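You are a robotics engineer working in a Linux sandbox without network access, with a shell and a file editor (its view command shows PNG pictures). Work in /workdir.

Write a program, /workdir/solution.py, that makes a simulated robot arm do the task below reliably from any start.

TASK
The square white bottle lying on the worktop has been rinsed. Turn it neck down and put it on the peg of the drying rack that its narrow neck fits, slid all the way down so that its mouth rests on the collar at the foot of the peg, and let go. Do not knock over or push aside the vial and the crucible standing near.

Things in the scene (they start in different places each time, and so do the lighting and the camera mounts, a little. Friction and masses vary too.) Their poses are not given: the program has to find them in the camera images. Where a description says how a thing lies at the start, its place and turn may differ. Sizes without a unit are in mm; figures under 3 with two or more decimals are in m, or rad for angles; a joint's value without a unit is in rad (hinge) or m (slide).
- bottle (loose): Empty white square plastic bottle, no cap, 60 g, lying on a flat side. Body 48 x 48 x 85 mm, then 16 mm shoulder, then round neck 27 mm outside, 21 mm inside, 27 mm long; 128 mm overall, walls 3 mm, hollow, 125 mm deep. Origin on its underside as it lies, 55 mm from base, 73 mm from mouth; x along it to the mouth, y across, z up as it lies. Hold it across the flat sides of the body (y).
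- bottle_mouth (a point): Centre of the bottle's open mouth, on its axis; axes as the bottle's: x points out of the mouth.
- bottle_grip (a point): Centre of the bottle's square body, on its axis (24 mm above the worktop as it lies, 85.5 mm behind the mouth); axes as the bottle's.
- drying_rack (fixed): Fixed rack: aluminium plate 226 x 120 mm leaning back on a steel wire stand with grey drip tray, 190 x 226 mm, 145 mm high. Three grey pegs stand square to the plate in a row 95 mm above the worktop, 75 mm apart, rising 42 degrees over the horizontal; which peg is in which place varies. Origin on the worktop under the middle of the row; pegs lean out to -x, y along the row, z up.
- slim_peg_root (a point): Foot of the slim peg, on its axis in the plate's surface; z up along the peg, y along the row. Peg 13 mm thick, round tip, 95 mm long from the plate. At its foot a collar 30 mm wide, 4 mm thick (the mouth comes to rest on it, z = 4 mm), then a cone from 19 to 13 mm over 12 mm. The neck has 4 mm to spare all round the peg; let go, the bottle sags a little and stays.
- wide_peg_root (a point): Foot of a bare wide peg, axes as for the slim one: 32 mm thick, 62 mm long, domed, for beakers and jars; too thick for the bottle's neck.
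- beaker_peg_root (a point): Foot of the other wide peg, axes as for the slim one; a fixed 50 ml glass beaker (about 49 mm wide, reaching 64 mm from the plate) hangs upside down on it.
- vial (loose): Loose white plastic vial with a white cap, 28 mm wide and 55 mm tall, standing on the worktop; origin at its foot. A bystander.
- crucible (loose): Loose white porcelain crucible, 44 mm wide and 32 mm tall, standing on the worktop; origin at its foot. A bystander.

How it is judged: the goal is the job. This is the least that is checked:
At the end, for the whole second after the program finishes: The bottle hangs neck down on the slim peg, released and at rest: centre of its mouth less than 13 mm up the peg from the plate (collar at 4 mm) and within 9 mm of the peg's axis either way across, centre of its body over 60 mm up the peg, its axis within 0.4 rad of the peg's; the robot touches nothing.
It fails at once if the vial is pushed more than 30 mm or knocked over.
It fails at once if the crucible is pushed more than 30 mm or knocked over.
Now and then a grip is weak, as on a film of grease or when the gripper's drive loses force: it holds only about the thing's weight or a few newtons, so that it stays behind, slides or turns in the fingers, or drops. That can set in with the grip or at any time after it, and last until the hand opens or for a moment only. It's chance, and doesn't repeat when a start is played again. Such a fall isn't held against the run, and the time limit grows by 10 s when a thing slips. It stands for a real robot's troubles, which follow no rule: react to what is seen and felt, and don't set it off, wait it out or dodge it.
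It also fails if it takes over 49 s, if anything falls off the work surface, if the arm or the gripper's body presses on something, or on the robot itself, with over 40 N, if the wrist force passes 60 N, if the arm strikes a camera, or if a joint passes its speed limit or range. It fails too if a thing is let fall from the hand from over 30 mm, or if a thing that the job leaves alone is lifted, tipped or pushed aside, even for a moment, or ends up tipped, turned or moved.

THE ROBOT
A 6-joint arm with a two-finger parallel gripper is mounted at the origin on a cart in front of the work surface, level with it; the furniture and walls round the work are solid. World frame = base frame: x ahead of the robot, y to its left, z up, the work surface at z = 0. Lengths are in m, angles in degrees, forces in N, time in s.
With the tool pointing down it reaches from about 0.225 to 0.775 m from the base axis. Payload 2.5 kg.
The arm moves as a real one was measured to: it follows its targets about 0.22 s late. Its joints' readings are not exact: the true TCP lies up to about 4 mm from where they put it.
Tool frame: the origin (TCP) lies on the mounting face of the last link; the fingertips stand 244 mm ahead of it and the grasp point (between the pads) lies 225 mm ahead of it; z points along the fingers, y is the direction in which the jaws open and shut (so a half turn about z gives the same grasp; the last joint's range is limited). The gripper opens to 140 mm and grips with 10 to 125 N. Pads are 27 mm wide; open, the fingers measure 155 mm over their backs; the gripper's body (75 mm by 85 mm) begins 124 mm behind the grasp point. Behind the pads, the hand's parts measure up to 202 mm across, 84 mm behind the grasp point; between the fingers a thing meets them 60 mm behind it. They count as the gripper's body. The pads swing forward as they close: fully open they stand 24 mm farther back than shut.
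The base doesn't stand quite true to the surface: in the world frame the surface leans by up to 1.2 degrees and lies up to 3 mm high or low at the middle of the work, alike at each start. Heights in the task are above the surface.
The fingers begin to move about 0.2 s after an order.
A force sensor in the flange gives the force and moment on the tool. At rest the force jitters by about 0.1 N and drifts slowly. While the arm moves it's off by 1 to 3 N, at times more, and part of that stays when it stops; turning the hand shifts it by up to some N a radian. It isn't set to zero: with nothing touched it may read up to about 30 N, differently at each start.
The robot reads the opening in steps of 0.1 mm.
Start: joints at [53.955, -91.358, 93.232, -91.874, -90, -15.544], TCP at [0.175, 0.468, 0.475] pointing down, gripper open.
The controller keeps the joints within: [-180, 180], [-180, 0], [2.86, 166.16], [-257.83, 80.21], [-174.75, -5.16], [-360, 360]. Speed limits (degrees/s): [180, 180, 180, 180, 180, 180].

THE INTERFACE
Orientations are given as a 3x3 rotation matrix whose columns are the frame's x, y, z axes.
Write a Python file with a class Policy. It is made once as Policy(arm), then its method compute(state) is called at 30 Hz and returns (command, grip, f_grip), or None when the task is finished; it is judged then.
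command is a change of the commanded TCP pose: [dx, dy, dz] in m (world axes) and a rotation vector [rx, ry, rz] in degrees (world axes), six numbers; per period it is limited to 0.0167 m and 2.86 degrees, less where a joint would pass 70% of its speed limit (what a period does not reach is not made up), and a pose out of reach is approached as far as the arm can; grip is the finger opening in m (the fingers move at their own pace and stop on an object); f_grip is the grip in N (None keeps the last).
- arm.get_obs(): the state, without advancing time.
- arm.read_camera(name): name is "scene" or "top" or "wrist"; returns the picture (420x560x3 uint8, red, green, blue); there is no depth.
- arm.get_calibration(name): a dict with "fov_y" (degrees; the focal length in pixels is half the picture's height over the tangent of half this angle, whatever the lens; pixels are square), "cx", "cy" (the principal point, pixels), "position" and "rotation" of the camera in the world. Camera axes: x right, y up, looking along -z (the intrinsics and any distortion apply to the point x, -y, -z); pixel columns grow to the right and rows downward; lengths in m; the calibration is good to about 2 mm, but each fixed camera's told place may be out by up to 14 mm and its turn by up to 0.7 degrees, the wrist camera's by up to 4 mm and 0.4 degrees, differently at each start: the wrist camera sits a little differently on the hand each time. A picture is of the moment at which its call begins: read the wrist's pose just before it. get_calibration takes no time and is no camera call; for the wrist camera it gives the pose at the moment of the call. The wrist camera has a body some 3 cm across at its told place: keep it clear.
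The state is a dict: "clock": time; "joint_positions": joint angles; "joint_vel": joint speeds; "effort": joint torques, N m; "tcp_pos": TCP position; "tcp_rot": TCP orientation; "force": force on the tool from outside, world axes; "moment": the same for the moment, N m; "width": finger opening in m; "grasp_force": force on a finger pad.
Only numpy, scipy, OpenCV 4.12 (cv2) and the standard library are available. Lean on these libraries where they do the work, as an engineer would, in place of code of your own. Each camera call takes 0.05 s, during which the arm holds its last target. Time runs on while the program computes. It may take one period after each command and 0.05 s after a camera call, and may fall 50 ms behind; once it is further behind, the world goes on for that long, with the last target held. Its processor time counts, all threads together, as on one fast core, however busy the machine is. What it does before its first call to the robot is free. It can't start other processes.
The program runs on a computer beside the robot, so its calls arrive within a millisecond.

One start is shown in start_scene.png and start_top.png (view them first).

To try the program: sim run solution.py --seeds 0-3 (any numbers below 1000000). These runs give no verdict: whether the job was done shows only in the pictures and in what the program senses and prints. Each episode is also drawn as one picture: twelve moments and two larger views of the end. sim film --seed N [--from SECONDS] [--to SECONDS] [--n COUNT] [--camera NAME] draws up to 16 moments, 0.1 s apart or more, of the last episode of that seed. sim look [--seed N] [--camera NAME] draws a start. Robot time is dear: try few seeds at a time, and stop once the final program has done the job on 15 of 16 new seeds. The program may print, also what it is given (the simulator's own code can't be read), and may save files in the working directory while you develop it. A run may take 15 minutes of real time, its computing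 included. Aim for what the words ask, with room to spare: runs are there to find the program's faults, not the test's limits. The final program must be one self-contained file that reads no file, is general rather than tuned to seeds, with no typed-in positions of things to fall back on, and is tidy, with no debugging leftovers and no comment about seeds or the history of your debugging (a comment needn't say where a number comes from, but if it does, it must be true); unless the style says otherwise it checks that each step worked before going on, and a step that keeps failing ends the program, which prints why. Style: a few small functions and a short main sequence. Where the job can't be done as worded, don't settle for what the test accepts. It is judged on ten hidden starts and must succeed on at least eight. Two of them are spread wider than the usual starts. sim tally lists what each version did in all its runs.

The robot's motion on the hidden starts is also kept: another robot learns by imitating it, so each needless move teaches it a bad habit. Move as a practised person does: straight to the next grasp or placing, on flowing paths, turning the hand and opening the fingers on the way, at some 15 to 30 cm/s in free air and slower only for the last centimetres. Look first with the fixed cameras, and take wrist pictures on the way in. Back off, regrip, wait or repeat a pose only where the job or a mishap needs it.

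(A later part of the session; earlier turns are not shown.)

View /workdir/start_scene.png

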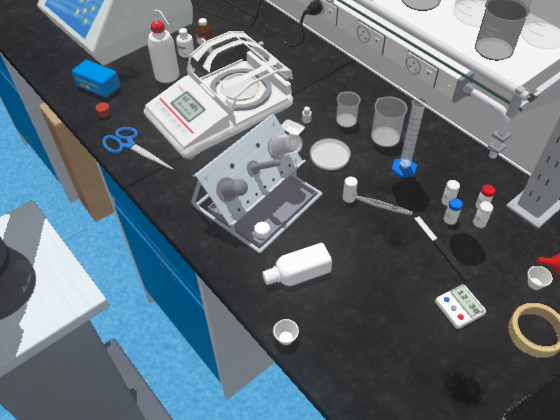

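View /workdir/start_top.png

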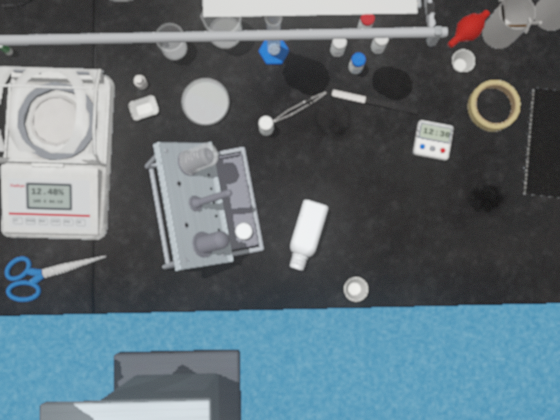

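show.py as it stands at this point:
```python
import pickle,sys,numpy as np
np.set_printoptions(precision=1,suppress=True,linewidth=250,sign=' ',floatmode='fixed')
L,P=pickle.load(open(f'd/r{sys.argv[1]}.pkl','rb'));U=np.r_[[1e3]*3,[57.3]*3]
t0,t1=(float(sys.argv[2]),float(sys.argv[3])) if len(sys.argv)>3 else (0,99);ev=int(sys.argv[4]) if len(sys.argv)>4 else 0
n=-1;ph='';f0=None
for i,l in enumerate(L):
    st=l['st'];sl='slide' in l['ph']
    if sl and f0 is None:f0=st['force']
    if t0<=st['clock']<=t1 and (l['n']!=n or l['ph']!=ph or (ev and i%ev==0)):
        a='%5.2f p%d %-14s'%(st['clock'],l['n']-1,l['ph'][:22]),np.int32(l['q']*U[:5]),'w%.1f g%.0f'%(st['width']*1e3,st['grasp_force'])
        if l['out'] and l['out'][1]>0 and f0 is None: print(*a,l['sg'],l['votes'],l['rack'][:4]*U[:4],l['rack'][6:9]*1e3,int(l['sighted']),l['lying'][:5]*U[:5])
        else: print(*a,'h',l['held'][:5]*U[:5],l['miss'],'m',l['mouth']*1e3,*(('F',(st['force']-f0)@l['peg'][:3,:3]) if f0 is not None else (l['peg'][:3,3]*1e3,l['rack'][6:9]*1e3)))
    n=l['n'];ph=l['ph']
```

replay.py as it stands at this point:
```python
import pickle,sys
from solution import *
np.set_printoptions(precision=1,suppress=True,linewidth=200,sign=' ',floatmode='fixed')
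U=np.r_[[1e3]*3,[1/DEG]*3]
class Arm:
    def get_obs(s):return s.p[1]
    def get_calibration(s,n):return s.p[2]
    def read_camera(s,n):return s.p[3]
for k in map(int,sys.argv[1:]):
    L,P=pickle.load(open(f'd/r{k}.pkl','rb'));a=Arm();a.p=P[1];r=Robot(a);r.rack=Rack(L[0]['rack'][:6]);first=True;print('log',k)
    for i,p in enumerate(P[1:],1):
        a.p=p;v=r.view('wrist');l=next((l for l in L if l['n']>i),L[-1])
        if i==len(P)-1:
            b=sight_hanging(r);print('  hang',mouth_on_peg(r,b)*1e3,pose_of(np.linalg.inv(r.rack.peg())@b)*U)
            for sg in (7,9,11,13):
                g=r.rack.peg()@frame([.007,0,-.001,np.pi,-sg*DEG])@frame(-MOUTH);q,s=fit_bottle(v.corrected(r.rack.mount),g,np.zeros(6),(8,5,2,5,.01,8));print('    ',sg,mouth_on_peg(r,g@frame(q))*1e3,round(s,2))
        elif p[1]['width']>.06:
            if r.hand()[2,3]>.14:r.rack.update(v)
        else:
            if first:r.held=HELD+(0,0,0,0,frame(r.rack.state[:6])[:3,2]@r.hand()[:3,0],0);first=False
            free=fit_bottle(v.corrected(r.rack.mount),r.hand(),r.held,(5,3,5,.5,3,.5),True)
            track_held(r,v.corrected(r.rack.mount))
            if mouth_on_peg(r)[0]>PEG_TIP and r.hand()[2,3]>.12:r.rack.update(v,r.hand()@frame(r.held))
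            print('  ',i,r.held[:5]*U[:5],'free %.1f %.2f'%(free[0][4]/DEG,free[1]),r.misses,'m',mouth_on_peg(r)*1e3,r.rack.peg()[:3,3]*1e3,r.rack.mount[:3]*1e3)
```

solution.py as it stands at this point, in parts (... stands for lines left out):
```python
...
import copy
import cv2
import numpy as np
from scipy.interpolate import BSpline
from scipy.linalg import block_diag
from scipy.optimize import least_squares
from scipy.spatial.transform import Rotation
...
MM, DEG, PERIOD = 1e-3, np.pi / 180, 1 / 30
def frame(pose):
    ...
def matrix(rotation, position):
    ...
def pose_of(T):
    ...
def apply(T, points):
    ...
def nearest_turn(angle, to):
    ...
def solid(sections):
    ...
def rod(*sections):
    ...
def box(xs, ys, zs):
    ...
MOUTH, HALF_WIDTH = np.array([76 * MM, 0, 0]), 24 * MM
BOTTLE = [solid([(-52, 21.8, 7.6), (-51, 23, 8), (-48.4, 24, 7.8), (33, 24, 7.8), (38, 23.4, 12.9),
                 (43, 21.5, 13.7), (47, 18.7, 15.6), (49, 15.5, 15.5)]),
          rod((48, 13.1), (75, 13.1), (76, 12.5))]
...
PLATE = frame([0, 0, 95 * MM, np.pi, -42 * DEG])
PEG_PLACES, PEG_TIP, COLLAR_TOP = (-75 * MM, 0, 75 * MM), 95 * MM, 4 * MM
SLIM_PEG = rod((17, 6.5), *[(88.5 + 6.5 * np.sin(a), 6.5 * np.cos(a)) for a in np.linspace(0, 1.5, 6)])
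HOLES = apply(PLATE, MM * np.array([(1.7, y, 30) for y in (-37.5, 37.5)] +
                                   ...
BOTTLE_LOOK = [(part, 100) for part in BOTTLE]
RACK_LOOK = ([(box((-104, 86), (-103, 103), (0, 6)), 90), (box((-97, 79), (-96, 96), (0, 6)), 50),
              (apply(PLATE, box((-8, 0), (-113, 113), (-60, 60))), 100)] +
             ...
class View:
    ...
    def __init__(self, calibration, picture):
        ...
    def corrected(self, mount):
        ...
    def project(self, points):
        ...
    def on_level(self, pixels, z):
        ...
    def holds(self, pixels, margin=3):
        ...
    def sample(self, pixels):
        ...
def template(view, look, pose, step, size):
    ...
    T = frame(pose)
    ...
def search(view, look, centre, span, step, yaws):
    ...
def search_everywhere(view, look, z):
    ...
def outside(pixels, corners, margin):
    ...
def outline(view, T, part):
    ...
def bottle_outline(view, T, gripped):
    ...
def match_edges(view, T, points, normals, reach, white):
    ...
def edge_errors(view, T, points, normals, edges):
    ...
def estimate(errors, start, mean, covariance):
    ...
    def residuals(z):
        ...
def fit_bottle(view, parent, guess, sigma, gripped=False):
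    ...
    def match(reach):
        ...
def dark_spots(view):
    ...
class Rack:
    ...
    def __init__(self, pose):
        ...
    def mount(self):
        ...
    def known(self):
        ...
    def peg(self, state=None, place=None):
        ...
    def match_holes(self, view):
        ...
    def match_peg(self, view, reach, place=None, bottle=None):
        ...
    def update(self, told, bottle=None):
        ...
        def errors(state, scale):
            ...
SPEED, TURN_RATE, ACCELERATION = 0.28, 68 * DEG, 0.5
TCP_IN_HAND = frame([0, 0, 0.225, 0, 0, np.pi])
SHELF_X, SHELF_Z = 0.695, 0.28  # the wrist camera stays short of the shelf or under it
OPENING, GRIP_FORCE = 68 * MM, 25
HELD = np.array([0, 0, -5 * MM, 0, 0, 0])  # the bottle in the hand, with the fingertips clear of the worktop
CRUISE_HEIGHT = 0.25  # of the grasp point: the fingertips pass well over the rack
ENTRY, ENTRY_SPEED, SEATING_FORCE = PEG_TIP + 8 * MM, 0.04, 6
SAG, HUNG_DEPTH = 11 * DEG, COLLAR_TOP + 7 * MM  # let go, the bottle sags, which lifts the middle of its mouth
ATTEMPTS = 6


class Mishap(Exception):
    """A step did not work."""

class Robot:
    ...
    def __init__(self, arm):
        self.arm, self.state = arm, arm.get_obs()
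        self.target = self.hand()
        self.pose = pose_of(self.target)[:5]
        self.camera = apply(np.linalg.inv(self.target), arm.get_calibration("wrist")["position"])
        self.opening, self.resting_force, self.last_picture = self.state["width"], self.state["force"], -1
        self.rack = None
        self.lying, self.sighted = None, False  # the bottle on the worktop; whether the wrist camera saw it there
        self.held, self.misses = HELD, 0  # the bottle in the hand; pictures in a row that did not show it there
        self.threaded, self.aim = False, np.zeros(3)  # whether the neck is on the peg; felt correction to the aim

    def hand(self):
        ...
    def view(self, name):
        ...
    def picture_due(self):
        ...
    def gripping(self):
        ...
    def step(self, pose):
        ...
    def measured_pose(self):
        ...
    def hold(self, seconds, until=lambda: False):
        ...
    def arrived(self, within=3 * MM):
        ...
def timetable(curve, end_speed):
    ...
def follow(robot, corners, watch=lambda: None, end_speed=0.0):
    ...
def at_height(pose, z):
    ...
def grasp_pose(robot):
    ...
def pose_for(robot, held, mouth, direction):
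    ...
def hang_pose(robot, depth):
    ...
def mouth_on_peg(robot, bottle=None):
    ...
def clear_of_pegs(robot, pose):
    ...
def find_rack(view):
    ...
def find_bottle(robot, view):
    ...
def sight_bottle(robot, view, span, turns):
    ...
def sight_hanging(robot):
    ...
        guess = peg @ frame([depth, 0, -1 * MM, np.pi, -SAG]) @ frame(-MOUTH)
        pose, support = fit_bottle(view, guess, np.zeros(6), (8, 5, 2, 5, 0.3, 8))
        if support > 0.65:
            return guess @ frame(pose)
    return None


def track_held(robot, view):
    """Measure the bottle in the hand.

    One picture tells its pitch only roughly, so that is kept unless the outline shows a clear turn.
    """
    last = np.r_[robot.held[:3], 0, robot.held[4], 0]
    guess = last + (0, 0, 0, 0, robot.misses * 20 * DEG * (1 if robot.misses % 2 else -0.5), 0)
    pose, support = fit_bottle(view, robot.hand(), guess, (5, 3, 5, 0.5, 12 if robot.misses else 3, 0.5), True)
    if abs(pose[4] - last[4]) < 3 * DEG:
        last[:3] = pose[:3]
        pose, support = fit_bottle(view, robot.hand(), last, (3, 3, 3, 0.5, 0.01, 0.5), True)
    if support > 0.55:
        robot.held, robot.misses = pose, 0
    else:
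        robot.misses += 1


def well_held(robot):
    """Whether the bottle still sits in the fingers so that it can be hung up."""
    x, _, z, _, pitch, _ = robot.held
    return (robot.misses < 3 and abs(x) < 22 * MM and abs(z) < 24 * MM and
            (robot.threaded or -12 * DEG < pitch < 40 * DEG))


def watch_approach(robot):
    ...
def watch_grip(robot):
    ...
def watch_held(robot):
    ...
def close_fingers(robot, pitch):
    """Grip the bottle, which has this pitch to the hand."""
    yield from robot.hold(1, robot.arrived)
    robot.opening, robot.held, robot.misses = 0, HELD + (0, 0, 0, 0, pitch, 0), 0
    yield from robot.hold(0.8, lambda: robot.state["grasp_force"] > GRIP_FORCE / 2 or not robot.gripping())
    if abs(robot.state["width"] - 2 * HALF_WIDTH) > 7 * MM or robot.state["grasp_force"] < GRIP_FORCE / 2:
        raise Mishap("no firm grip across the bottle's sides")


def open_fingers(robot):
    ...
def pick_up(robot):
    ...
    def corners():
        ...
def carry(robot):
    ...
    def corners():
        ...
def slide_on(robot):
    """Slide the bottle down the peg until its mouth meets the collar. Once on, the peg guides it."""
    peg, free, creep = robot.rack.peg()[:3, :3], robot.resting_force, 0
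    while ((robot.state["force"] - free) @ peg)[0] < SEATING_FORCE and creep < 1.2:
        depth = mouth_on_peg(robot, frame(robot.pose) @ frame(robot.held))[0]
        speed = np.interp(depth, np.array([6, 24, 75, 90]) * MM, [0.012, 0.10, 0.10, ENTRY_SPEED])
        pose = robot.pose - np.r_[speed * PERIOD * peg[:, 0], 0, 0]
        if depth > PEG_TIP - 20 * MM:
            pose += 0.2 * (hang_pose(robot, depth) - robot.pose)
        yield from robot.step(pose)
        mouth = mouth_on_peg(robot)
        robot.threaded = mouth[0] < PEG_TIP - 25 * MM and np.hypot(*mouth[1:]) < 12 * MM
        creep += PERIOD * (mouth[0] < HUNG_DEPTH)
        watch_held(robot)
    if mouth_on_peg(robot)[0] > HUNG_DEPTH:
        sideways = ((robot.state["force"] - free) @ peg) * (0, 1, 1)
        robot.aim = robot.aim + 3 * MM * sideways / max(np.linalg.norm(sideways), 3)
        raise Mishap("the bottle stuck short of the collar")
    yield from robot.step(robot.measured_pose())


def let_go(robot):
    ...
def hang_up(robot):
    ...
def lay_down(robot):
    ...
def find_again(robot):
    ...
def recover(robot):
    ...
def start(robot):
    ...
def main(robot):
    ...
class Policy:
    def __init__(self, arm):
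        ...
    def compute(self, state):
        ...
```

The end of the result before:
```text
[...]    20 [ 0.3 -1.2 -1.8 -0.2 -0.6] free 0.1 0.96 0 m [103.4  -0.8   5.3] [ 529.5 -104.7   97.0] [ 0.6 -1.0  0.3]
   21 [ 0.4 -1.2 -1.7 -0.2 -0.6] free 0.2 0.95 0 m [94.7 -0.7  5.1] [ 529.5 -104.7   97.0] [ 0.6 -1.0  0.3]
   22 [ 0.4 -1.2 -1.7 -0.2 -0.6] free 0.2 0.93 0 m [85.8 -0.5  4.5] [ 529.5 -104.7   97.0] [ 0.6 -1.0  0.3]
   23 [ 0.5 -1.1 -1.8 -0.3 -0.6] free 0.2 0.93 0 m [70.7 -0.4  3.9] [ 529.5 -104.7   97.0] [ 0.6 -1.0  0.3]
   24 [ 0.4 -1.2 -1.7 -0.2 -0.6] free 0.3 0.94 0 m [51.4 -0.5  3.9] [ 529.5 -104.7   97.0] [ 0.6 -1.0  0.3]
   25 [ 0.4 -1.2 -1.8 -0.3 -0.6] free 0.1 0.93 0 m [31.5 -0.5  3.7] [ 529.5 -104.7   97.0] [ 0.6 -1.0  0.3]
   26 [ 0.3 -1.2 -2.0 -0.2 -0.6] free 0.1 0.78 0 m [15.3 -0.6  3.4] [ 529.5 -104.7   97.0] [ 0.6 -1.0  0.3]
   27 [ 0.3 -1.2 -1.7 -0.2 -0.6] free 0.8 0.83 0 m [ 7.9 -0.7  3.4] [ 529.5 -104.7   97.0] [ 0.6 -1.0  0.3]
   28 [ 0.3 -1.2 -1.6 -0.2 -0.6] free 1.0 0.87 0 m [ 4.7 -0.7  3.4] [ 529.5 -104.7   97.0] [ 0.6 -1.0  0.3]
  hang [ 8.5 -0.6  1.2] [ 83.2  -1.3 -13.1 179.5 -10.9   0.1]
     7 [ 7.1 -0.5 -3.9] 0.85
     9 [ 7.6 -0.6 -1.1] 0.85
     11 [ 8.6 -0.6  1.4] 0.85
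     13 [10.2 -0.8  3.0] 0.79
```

```bash
cd /workdir; python3 - <<'E'
s=open('solution.py').read()
def rep(a,b):
    global s
    assert s.count(a)==1,(a,s.count(a)); s=s.replace(a,b)
a=s.index("def track_held");b=s.index("def well_held")
s=s[:a]+'''def track_held(robot, view):
    """Measure the bottle in the hand.

    The outline tells changes of its pitch better than the pitch itself, which is known at the grip.
    """
    pitch = robot.held[4]
    trial, spread = ((0, 4), (20, 12), (-15, 12))[min(robot.misses, 2)]
    guess = np.r_[robot.held[:3], 0, pitch + trial * DEG, 0]
    pose, support = fit_bottle(view, robot.hand(), guess, (5, 3, 5, 0.5, spread, 0.5), True)
    robot.misses = 0 if support > 0.5 else robot.misses + 1
    if robot.misses:
        return
    if robot.pitch_error is None:
        robot.pitch_error = np.clip(pose[4] - pitch, -1 * DEG, 3 * DEG)
    if abs(pose[4] - robot.pitch_error - pitch) > 1.5 * DEG:
        pitch = pose[4] - robot.pitch_error
    robot.held, _ = fit_bottle(view, robot.hand(), np.r_[pose[:3], 0, pitch, 0], (3, 3, 3, 0.5, 0.01, 0.5), True)


'''+s[b:]
rep("    robot.opening, robot.held, robot.misses = 0, HELD + (0, 0, 0, 0, pitch, 0), 0\n","    robot.opening, robot.held, robot.misses, robot.pitch_error = 0, HELD + (0, 0, 0, 0, pitch, 0), 0, None\n")
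rep("        self.threaded, self.aim","        self.pitch_error = None  # by how much the outline misjudges the held bottle's pitch\n        self.threaded, self.aim")
rep("SAG, HUNG_DEPTH = 11 * DEG, COLLAR_TOP + 7 * MM","SEATED_DEPTH = COLLAR_TOP + 4 * MM\nSAG, HUNG_DEPTH = 11 * DEG, COLLAR_TOP + 7.5 * MM")
rep("(mouth[0] < HUNG_DEPTH)","(mouth[0] < SEATED_DEPTH)")
rep("    if mouth_on_peg(robot)[0] > HUNG_DEPTH:\n        sideways","    if mouth_on_peg(robot)[0] > SEATED_DEPTH:\n        sideways")
open('solution.py','w').write(s)
E
cat > summ.py <<'E'
import pickle,sys,numpy as np
np.set_printoptions(precision=1,suppress=True,linewidth=250,sign=' ',floatmode='fixed')
for k in sys.argv[1:]:
    L,P=pickle.load(open(f'd/r{k}.pkl','rb'));S=[l for l in L if 'slide' in l['ph']]
    G=[l['st']['grasp_force'] for l in L if 'carry' in l['ph'] or 'slide' in l['ph']]
    pk=[l for l in L if 'close' in l['ph']][0]
    print(k,'lying',pk['lying'][:4]*[1e3,1e3,1e3,57.3],'sg',pk['sg'],pk['votes'],'ming %.0f'%min(G),'miss',max(l['miss'] for l in L),end=' ')
    if S:
        f0=np.mean([l['st']['force'] for l in S[:8]],0);F=np.array([(l['st']['force']-f0)@l['peg'][:3,:3] for l in S]);d=np.array([l['mouth'][0]*1e3 for l in S])
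        pe=lambda m:F[m][np.linalg.norm(F[m],axis=1).argmax()] if m.any() else None
        print('F peg',pe(d>20),'cone',pe((d<20)&(d>6)),'end',F[-1],'%.1f'%d[-1],'held',S[-1]['held'][:5]*[1e3,1e3,1e3,57.3,57.3])
    else:print()
E
cat solution.py wrap.txt > dev.py; sim run dev.py --seeds 5-11; python3 summ.py 4 5 6 7 8 9 10
```

```text
seed 5: ran (16.73 s, 0.07 s of it while the program computed)
  peaks (forces smoothed over 0.04 s; joint_speed as a share of its limit): {'wrist_N': 9.83, 'joint_speed': 0.29}
  printed:
    At 4.2 s: the wrist camera did not make out both the bottle and the slim peg.
    The bottle hangs on the slim peg, its mouth 9.3 mm from the plate.
    log 6
seed 6: ran (13.8 s, 0.1 s of it while the program computed)
  peaks (forces smoothed over 0.04 s; joint_speed as a share of its limit): {'wrist_N': 12.14, 'joint_speed': 0.39}
  printed:
    The bottle hangs on the slim peg, its mouth 6.9 mm from the plate.
    log 4
seed 7: ran (14.07 s, 0.08 s of it while the program computed)
  peaks (forces smoothed over 0.04 s; joint_speed as a share of its limit): {'wrist_N': 11.23, 'joint_speed': 0.39}
  printed:
    The bottle hangs on the slim peg, its mouth 8.4 mm from the plate.
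    log 5
seed 8: ran (13.34 s, 0.14 s of it while the program computed)
  peaks (forces smoothed over 0.04 s; joint_speed as a share of its limit): {'wrist_N': 10.81, 'joint_speed': 0.34}
  printed:
    The bottle hangs on the slim peg, its mouth 8.9 mm from the plate.
    log 7
seed 9: ran (22.78 s, 0.75 s of it while the program computed)
  peaks (forces smoothed over 0.04 s; joint_speed as a share of its limit): {'wrist_N': 6.57, 'joint_speed': 0.57}
  printed:
    At 3.9 s: the wrist camera did not make out both the bottle and the slim peg.
    At 16.7 s: the bottle slipped in the fingers.
    At 19.0 s: no bottle is to be seen lying on the worktop.
    At 19.9 s: no bottle is to be seen lying on the worktop.
    At 20.6 s: no bottle is to be seen lying on the worktop.
    At 21.4 s: no bottle is to be seen lying on the worktop.
    Giving up after 6 attempts.
    log 10
seed 10: ran (17.87 s, 0.07 s of it while the program computed)
  peaks (forces smoothed over 0.04 s; joint_speed as a share of its limit): {'wrist_N': 11.48, 'joint_speed': 0.32}
  printed:
    At 4.1 s: the wrist camera did not make out both the bottle and the slim peg.
    The bottle hangs on the slim peg, its mouth 7.5 mm from the plate.
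    log 8
seed 11: ran (15.96 s, 0.09 s of it while the program computed)
  peaks (forces smoothed over 0.04 s; joint_speed as a share of its limit): {'wrist_N': 11.04, 'joint_speed': 0.41}
  printed:
    At 4.4 s: the wrist camera did not make out both the bottle and the slim peg.
    The bottle hangs on the slim peg, its mouth 9.2 mm from the plate.
    log 9
seed 5 drawn, picture: /workdir/pics/film_13_5.png
seed 6 drawn, picture: /workdir/pics/film_13_6.png
seed 7 drawn, picture: /workdir/pics/film_13_7.png
seed 8 drawn, picture: /workdir/pics/film_13_8.png
seed 9 drawn, picture: /workdir/pics/film_13_9.png
seed 10 drawn, picture: /workdir/pics/film_13_10.png
seed 11 drawn, picture: /workdir/pics/film_13_11.png
7 run
4 lying [ 476.0 -321.6   25.7  -90.1] sg 3 [ 0.4  2.6  0.3] ming 23 miss 0 F peg [ 0.7  0.4 -1.0] cone [ 0.2 -0.5 -0.9] end [ 8.4 -1.6  0.4] 4.2 held [ 0.3  0.2 -4.8  0.2 -1.4]
5 lying [ 486.1 -400.3   25.2  -95.2] sg 4 [ 0.3  2.5  0.3] ming 23 miss 0 F peg [ 1.6 -0.4  0.1] cone [-0.8  0.6  0.5] end [10.1 -1.0 -2.1] 4.4 held [ 0.2  0.4 -6.0 -0.1  0.2]
6 lying [ 486.0 -430.5   23.3   25.5] sg 7 [ 0.8  6.7  0.3] ming 25 miss 0 F peg [-0.7  0.1 -0.9] cone [-0.2 -0.1 -0.7] end [ 7.6 -2.7 -0.2] 4.0 held [-0.5 -1.2 -5.0 -0.3 -0.6]
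7 lying [ 425.7 -399.9   23.3  -30.7] sg 2 [ 0.3  1.5  0.1] ming 24 miss 0 F peg [ 1.3 -0.4 -0.1] cone [ 0.5 -0.0  1.0] end [10.0 -2.1  1.0] 4.3 held [ 0.3 -0.4 -4.6 -0.1 -0.6]
8 lying [ 412.4 -418.2   22.0  -22.0] sg 10 [ 0.7  9.0  0.6] ming 25 miss 0 F peg [ 0.7  0.5 -1.0] cone [-0.6 -0.3 -0.7] end [ 7.3 -1.6  0.2] 4.1 held [-0.2  0.0 -4.9 -0.2 -0.7]
9 lying [ 536.5 -458.1   23.2  122.2] sg 4 [ 0.5  0.3  2.8] ming 25 miss 0 F peg [ 0.9 -0.6  0.5] cone [ 0.6 -0.2  0.5] end [ 9.4 -3.0  2.0] 5.0 held [-0.1 -2.8 -5.2 -0.1  0.5]
10 lying [ 427.7 -303.9   23.3  243.5] sg 12 [ 10.7   0.5   0.6] ming 23 miss 3 F peg [-0.8  0.8  0.2] cone [-0.4  0.2  0.4] end [ 0.2 -0.2  0.0] 4.6 held [ 0.7  0.6 -4.1  0.1  0.1]
```

```bash
cd /workdir; for k in 6 8 9 10; do python3 show.py $k 2 4.6 | cut -c1-6,7-10,32-200; echo; done; python3 show.py 10 15 19.5
cat > raw.py <<'E'
import pickle,sys,numpy as np,cv2
import solution as S
I=[]
for a in sys.argv[1:]:
    k,i=map(int,a.split(':'));L,P=pickle.load(open(f'd/r{k}.pkl','rb'));n,st,c,im=P[i];l=next((l for l in L if l['n']>i),L[-1])
    v=S.View(c,im).corrected(l['rack'][6:]);im=im[...,::-1].copy()
    for u in S.dark_spots(v):cv2.circle(im,np.int32(u),6,(0,255,255),1)
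    for u in v.project(S.apply(S.frame(l['rack'][:6]),S.HOLES)):cv2.circle(im,np.int32(u),1,(0,0,255),-1)
    I.append(cv2.putText(im,a,(5,30),0,1,(0,0,255),2))
while len(I)%3:I.append(I[0]*0)
cv2.imwrite('d/m.png',np.vstack([np.hstack(I[i:i+3]) for i in range(0,len(I),3)]))
E
python3 raw.py 6:3 6:4 6:5 8:3 8:4 8:5 9:3 9:4 9:5 10:2 10:3 10:4
```

View /workdir/d/m.png

```text
 2.22 p1 s [359 -77 250  41   0] w68.0 g0 0 [ 0.0  0.0  0.0] [523.1 -81.1   0.0  84.0] [ 0.0  0.0  0.0] 0 [ 480.5 -433.0   24.0   24.0    0.0]
 2.47 p2 s [ 382 -143  250   38    0] w68.0 g0 0 [ 0.0  0.0  0.0] [523.1 -81.1   0.0  84.0] [ 0.0  0.0  0.0] 0 [ 480.5 -433.0   24.0   24.0    0.0]
 2.72 p3 s [ 404 -209  250   35    0] w68.0 g0 0 [ 0.0  0.0  0.0] [523.1 -81.1   0.0  84.0] [ 0.0  0.0  0.0] 0 [ 480.5 -433.0   24.0   24.0    0.0]
 2.97 p4 s [ 427 -275  250   31    0] w68.0 g0 0 [ 0.0  0.0  0.0] [523.1 -81.1   0.0  84.0] [ 0.0  0.0  0.0] 0 [ 480.5 -433.0   24.0   24.0    0.0]
 3.22 p5 s [ 449 -342  248   28    0] w68.0 g0 0 [ 0.0  0.0  0.0] [523.1 -81.1   0.0  84.0] [ 0.0  0.0  0.0] 0 [ 480.5 -433.0   24.0   24.0    0.0]
 3.47 p6 s [ 472 -403  223   25    0] w68.0 g0 0 [ 0.0  0.0  0.0] [523.1 -81.1   0.0  84.0] [ 0.0  0.0  0.0] 1 [ 488.5 -430.8   21.1   25.0    0.5]
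 3.72 p7 s [ 486 -430  163   24    0] w68.0 g0 0 [ 0.0  0.0  0.0] [523.1 -81.1   0.0  84.0] [ 0.0  0.0  0.0] 1 [ 488.5 -430.1   23.7   25.4    0.2]
 3.97 p8 s [ 488 -430  106   25    0] w68.0 g0 0 [ 0.0  0.0  0.0] [523.1 -81.1   0.0  84.0] [ 0.0  0.0  0.0] 1 [ 488.2 -430.2   23.3   25.5    0.4]
 4.18 p8 r430  121   25    0] w68.0 g0 0 [ 0.0  0.0  0.0] [523.1 -81.1   0.0  84.0] [ 0.0  0.0  0.0] 1 [ 488.2 -430.2   23.3   25.5    0.4]
 4.22 p9 r [ 487 -430  122   25    0] w68.0 g0 0 [ 0.0  0.0  0.0] [523.1 -81.1   0.0  84.0] [ 0.0  0.0  0.0] 1 [ 488.2 -430.2   23.5   25.5    0.5]
 4.47 p10 l [ 487 -428  145   25    0] w68.0 g0 0 [ 0.0  0.0  0.0] [523.1 -81.1   0.0  84.0] [ 0.0  0.0  0.0] 1 [ 488.2 -430.2   23.5   25.5    0.5]

 3.02 p1 s [ 376 -290  250   -8    0] w68.0 g0 0 [ 0.0  0.0  0.0] [ 544.1 -115.7    0.0   81.0] [ 0.0  0.0  0.0] 0 [ 409.8 -415.5   24.0  -21.0    0.0]
 3.27 p2 s [ 394 -357  239  -15    0] w68.0 g0 0 [ 0.0  0.0  0.0] [ 544.1 -115.7    0.0   81.0] [ 0.0  0.0  0.0] 1 [ 411.0 -415.0   21.9  -22.1   -0.2]
 3.52 p3 s [ 408 -406  194  -20    0] w68.0 g0 0 [ 0.0  0.0  0.0] [ 544.1 -115.7    0.0   81.0] [ 0.0  0.0  0.0] 1 [ 411.3 -414.9   22.0  -22.1    0.1]
 3.77 p4 s [ 411 -414  130  -22    0] w68.0 g0 0 [ 0.0  0.0  0.0] [ 544.1 -115.7    0.0   81.0] [ 0.0  0.0  0.0] 1 [ 411.4 -414.9   22.3  -22.0    0.1]
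 4.03 p5 s [ 411 -414   81  -22    0] w68.0 g0 0 [ 0.0  0.0  0.0] [ 544.1 -115.7    0.0   81.0] [ 0.0  0.0  0.0] 1 [ 411.3 -415.2   22.2  -21.9    0.2]
 4.14 p5 r414  113  -21    0] w68.0 g0 0 [ 0.0  0.0  0.0] [ 544.1 -115.7    0.0   81.0] [ 0.0  0.0  0.0] 1 [ 411.3 -415.2   22.2  -21.9    0.2]
 4.17 p6 r [ 411 -414  114  -21    0] w68.0 g0 0 [ 0.0  0.0  0.0] [ 544.1 -115.7    0.0   81.0] [ 0.0  0.0  0.0] 1 [ 411.2 -415.4   22.6  -22.0    0.4]
 4.42 p7 r [ 412 -413  137  -21    0] w68.0 g0 0 [ 0.0  0.0  0.0] [ 544.1 -115.7    0.0   81.0] [ 0.0  0.0  0.0] 1 [ 411.2 -415.4   22.6  -22.0    0.4]

 2.41 p1 s [ 384 -103  250  102    0] w68.0 g0 0 [ 0.0  0.0  0.0] [ 440.8 -211.3    0.0   78.0] [ 0.0  0.0  0.0] 0 [ 514.0 -457.4   24.0  123.0    0.0]
 2.66 p2 s [ 408 -169  250  106    0] w68.0 g0 0 [ 0.0  0.0  0.0] [ 440.8 -211.3    0.0   78.0] [ 0.0  0.0  0.0] 0 [ 514.0 -457.4   24.0  123.0    0.0]
 2.91 p3 s [ 432 -235  250  110    0] w68.0 g0 0 [ 0.0  0.0  0.0] [ 440.8 -211.3    0.0   78.0] [ 0.0  0.0  0.0] 0 [ 514.0 -457.4   24.0  123.0    0.0]
 3.16 p4 s [ 456 -300  250  113    0] w68.0 g0 0 [ 0.0  0.0  0.0] [ 440.8 -211.3    0.0   78.0] [ 0.0  0.0  0.0] 0 [ 514.0 -457.4   24.0  123.0    0.0]
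 3.41 p5 s [ 480 -366  248  117    0] w68.0 g0 0 [ 0.0  0.0  0.0] [ 440.8 -211.3    0.0   78.0] [ 0.0  0.0  0.0] 0 [ 514.0 -457.4   24.0  123.0    0.0]
 3.66 p6 s [ 507 -428  224  121    0] w68.0 g0 0 [ 0.0  0.0  0.0] [ 440.8 -211.3    0.0   78.0] [ 0.0  0.0  0.0] 1 [ 538.8 -461.2   27.1  122.0    0.5]
 3.91 p7 s [ 533 -459  165  122    0] w68.0 g0 0 [ 0.0  0.0  0.0] [ 440.8 -211.3    0.0   78.0] [ 0.0  0.0  0.0] 1 [ 538.7 -460.4   26.5  122.0   -0.5]
 4.16 p8 s [ 537 -460  108  122    0] w68.0 g0 0 [ 0.0  0.0  0.0] [ 440.8 -211.3    0.0   78.0] [ 0.0  0.0  0.0] 1 [ 537.8 -459.1   23.2  122.1   -1.1]
 4.38 p8 r459  124  122    0] w68.0 g0 0 [ 0.0  0.0  0.0] [ 440.8 -211.3    0.0   78.0] [ 0.0  0.0  0.0] 1 [ 537.8 -459.1   23.2  122.1   -1.1]
 4.41 p9 r [ 536 -459  125  122    0] w68.0 g0 0 [ 0.0  0.0  0.0] [ 440.8 -211.3    0.0   78.0] [ 0.0  0.0  0.0] 1 [ 537.1 -459.0   23.0  122.0    0.6]

 2.54 p1 s [ 374 -109  250  200    0] w68.0 g0 0 [ 0.0  0.0  0.0] [ 539.0 -103.5    0.0   96.0] [ 0.0  0.0  0.0] 0 [ 440.3 -299.8   24.0  243.0    0.0]
 2.79 p2 s [ 397 -176  250  215    0] w68.0 g0 0 [ 0.0  0.0  0.0] [ 539.0 -103.5    0.0   96.0] [ 0.0  0.0  0.0] 0 [ 440.3 -299.8   24.0  243.0    0.0]
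 3.04 p3 s [ 420 -241  240  229    0] w68.0 g0 0 [ 0.0  0.0  0.0] [ 539.0 -103.5    0.0   96.0] [ 0.0  0.0  0.0] 0 [ 440.3 -299.8   24.0  243.0    0.0]
 3.29 p4 s [ 434 -291  196  241    0] w68.0 g0 0 [ 0.0  0.0  0.0] [ 539.0 -103.5    0.0   96.0] [ 0.0  0.0  0.0] 1 [ 426.8 -304.1   25.1  243.9   -0.6]
 3.54 p5 s [ 429 -303  133  243    0] w68.0 g0 0 [ 0.0  0.0  0.0] [ 539.0 -103.5    0.0   96.0] [ 0.0  0.0  0.0] 1 [ 426.1 -303.6   23.7  243.8   -0.5]
 3.79 p6 s [ 426 -303   84  243    0] w68.0 g0 0 [ 0.0  0.0  0.0] [ 539.0 -103.5    0.0   96.0] [ 0.0  0.0  0.0] 1 [ 425.9 -303.3   24.1  243.6    1.1]
 3.91 p6 r302  115  243    0] w68.0 g0 0 [ 0.0  0.0  0.0] [ 539.0 -103.5    0.0   96.0] [ 0.0  0.0  0.0] 1 [ 425.9 -303.3   24.1  243.6    1.1]
 3.94 p7 r [ 429 -302  116  243    0] w68.0 g0 0 [ 0.0  0.0  0.0] [ 539.0 -103.5    0.0   96.0] [ 0.0  0.0  0.0] 1 [ 425.9 -303.2   24.7  243.6    1.2]
 4.19 p8 r [ 429 -301  139  242    0] w68.0 g0 0 [ 0.0  0.0  0.0] [ 539.0 -103.5    0.0   96.0] [ 0.0  0.0  0.0] 1 [ 425.9 -303.2   24.7  243.6    1.2]
 4.44 p9 r [ 437 -291  187  232    0] w68.0 g0 0 [ 0.0  0.0  0.0] [ 539.0 -103.5    0.0   96.0] [ 0.0  0.0  0.0] 1 [ 425.9 -303.2   24.7  243.6    1.2]

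15.22 p50 recover/hang_up/slide_ [ 460 -214  195   95   41] w47.3 g26 h [ 0.6  0.6 -4.2  0.1  0.1] 0 m [84.8  0.1 -0.1] F [ 0.7 -0.8 -0.2]
15.47 p51 recover/hang_up/slide_ [ 458 -200  181   95   41] w47.3 g26 h [ 0.6  0.5 -4.3  0.1  0.1] 0 m [69.1  0.2 -0.1] F [ 0.3 -0.5 -0.8]
15.72 p52 recover/hang_up/slide_ [ 457 -185  168   95   41] w47.3 g26 h [ 0.6  0.6 -4.3  0.1  0.1] 0 m [49.7  0.2 -0.0] F [ 0.4 -0.4  0.1]
15.97 p53 recover/hang_up/slide_ [ 455 -174  158   95   41] w47.3 g26 h [ 0.7  0.6 -4.1  0.1  0.1] 0 m [ 29.7   0.2   0.1] F [-0.0  0.1  0.0]
16.23 p54 recover/hang_up/slide_ [ 455 -170  154   95   41] w47.3 g26 h [ 0.7  0.6 -4.1  0.1  0.1] 1 m [ 14.3   0.1   0.1] F [-0.0 -0.3  0.1]
16.48 p55 recover/hang_up/slide_ [ 455 -168  153   95   41] w47.3 g26 h [ 0.7  0.6 -4.1  0.1  0.1] 2 m [ 7.4  0.0  0.1] F [-0.1  0.1 -0.0]
16.73 p56 recover        [ 455 -168  153   95   41] w47.3 g26 h [ 0.7  0.6 -4.1  0.1  0.1] 3 m [ 4.3  0.0  0.1] F [ 0.3 -0.5 -0.7]
16.81 p56 recover/open_fingers/h [ 455 -168  153   95   41] w47.3 g26 h [ 0.7  0.6 -4.1  0.1  0.1] 3 m [ 4.0  0.1  0.1] F [ 6.5 -1.7  0.1]
17.07 p58 recover/find_again/fol [ 455 -168  154   95   41] w61.4 g0 h [ 0.7  0.6 -4.1  0.1  0.1] 3 m [ 4.1  0.1  0.1] F [ 0.4 -0.6  0.0]
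17.43 p59 recover/find_again/fol [ 455 -168  158   95   41] w68.0 g0 h [ 0.7  0.6 -4.1  0.1  0.1] 3 m [ 4.2  0.1  0.2] F [ 0.5 -0.6 -0.2]
17.68 p60 recover/find_again/fol [ 457 -168  190   95   40] w68.0 g0 h [ 0.7  0.6 -4.1  0.1  0.1] 3 m [ 7.7  0.1  4.2] F [-0.1 -0.1 -0.8]
17.93 p61 recover/find_again/fol [ 478 -163  240   95   29] w68.0 g0 h [ 0.7  0.6 -4.1  0.1  0.1] 3 m [ 26.4   3.9  27.9] F [-1.0 -1.0 -0.1]
18.18 p62 recover/find_again/fol [ 501 -158  253   96   16] w68.0 g0 h [ 0.7  0.6 -4.1  0.1  0.1] 3 m [ 55.2  23.0  71.8] F [ 0.1 -0.9  1.3]
18.43 p63 recover/find_again/fol [ 517 -155  254   96    7] w68.0 g0 h [ 0.7  0.6 -4.1  0.1  0.1] 3 m [  70.1   44.7  103.2] F [ 1.2 -1.4  0.3]
18.68 p64 recover/find_again/fol [ 527 -153  252   96    1] w68.0 g0 h [ 0.7  0.6 -4.1  0.1  0.1] 3 m [  76.4   61.7  119.2] F [ 1.0 -0.5 -0.5]
18.93 p64 recover/find_again/hol [ 530 -152  252   96    0] w68.0 g0 h [ 0.7  0.6 -4.1  0.1  0.1] 3 m [  79.7   72.4  126.3] F [ 0.2 -0.4  0.7]
19.03 p65 recover        [ 528 -153  252   96    1] w68.0 g0 h [ 0.7  0.6 -4.1  0.1  0.1] 3 m [  80.4   74.9  127.7] F [ 1.1 -0.5 -0.2]
19.12 p66 recover/find_again/fol [ 528 -153  252   96    1] w68.0 g0 h [ 0.7  0.6 -4.1  0.1  0.1] 3 m [  80.8   76.1  128.3] F [ 0.6 -0.8 -0.1]
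19.35 p67 recover/find_again/fol [ 528 -153  254   96    1] w68.0 g0 h [ 0.7  0.6 -4.1  0.1  0.1] 3 m [  80.2   75.5  128.6] F [ 0.4 -0.5  0.4]
```

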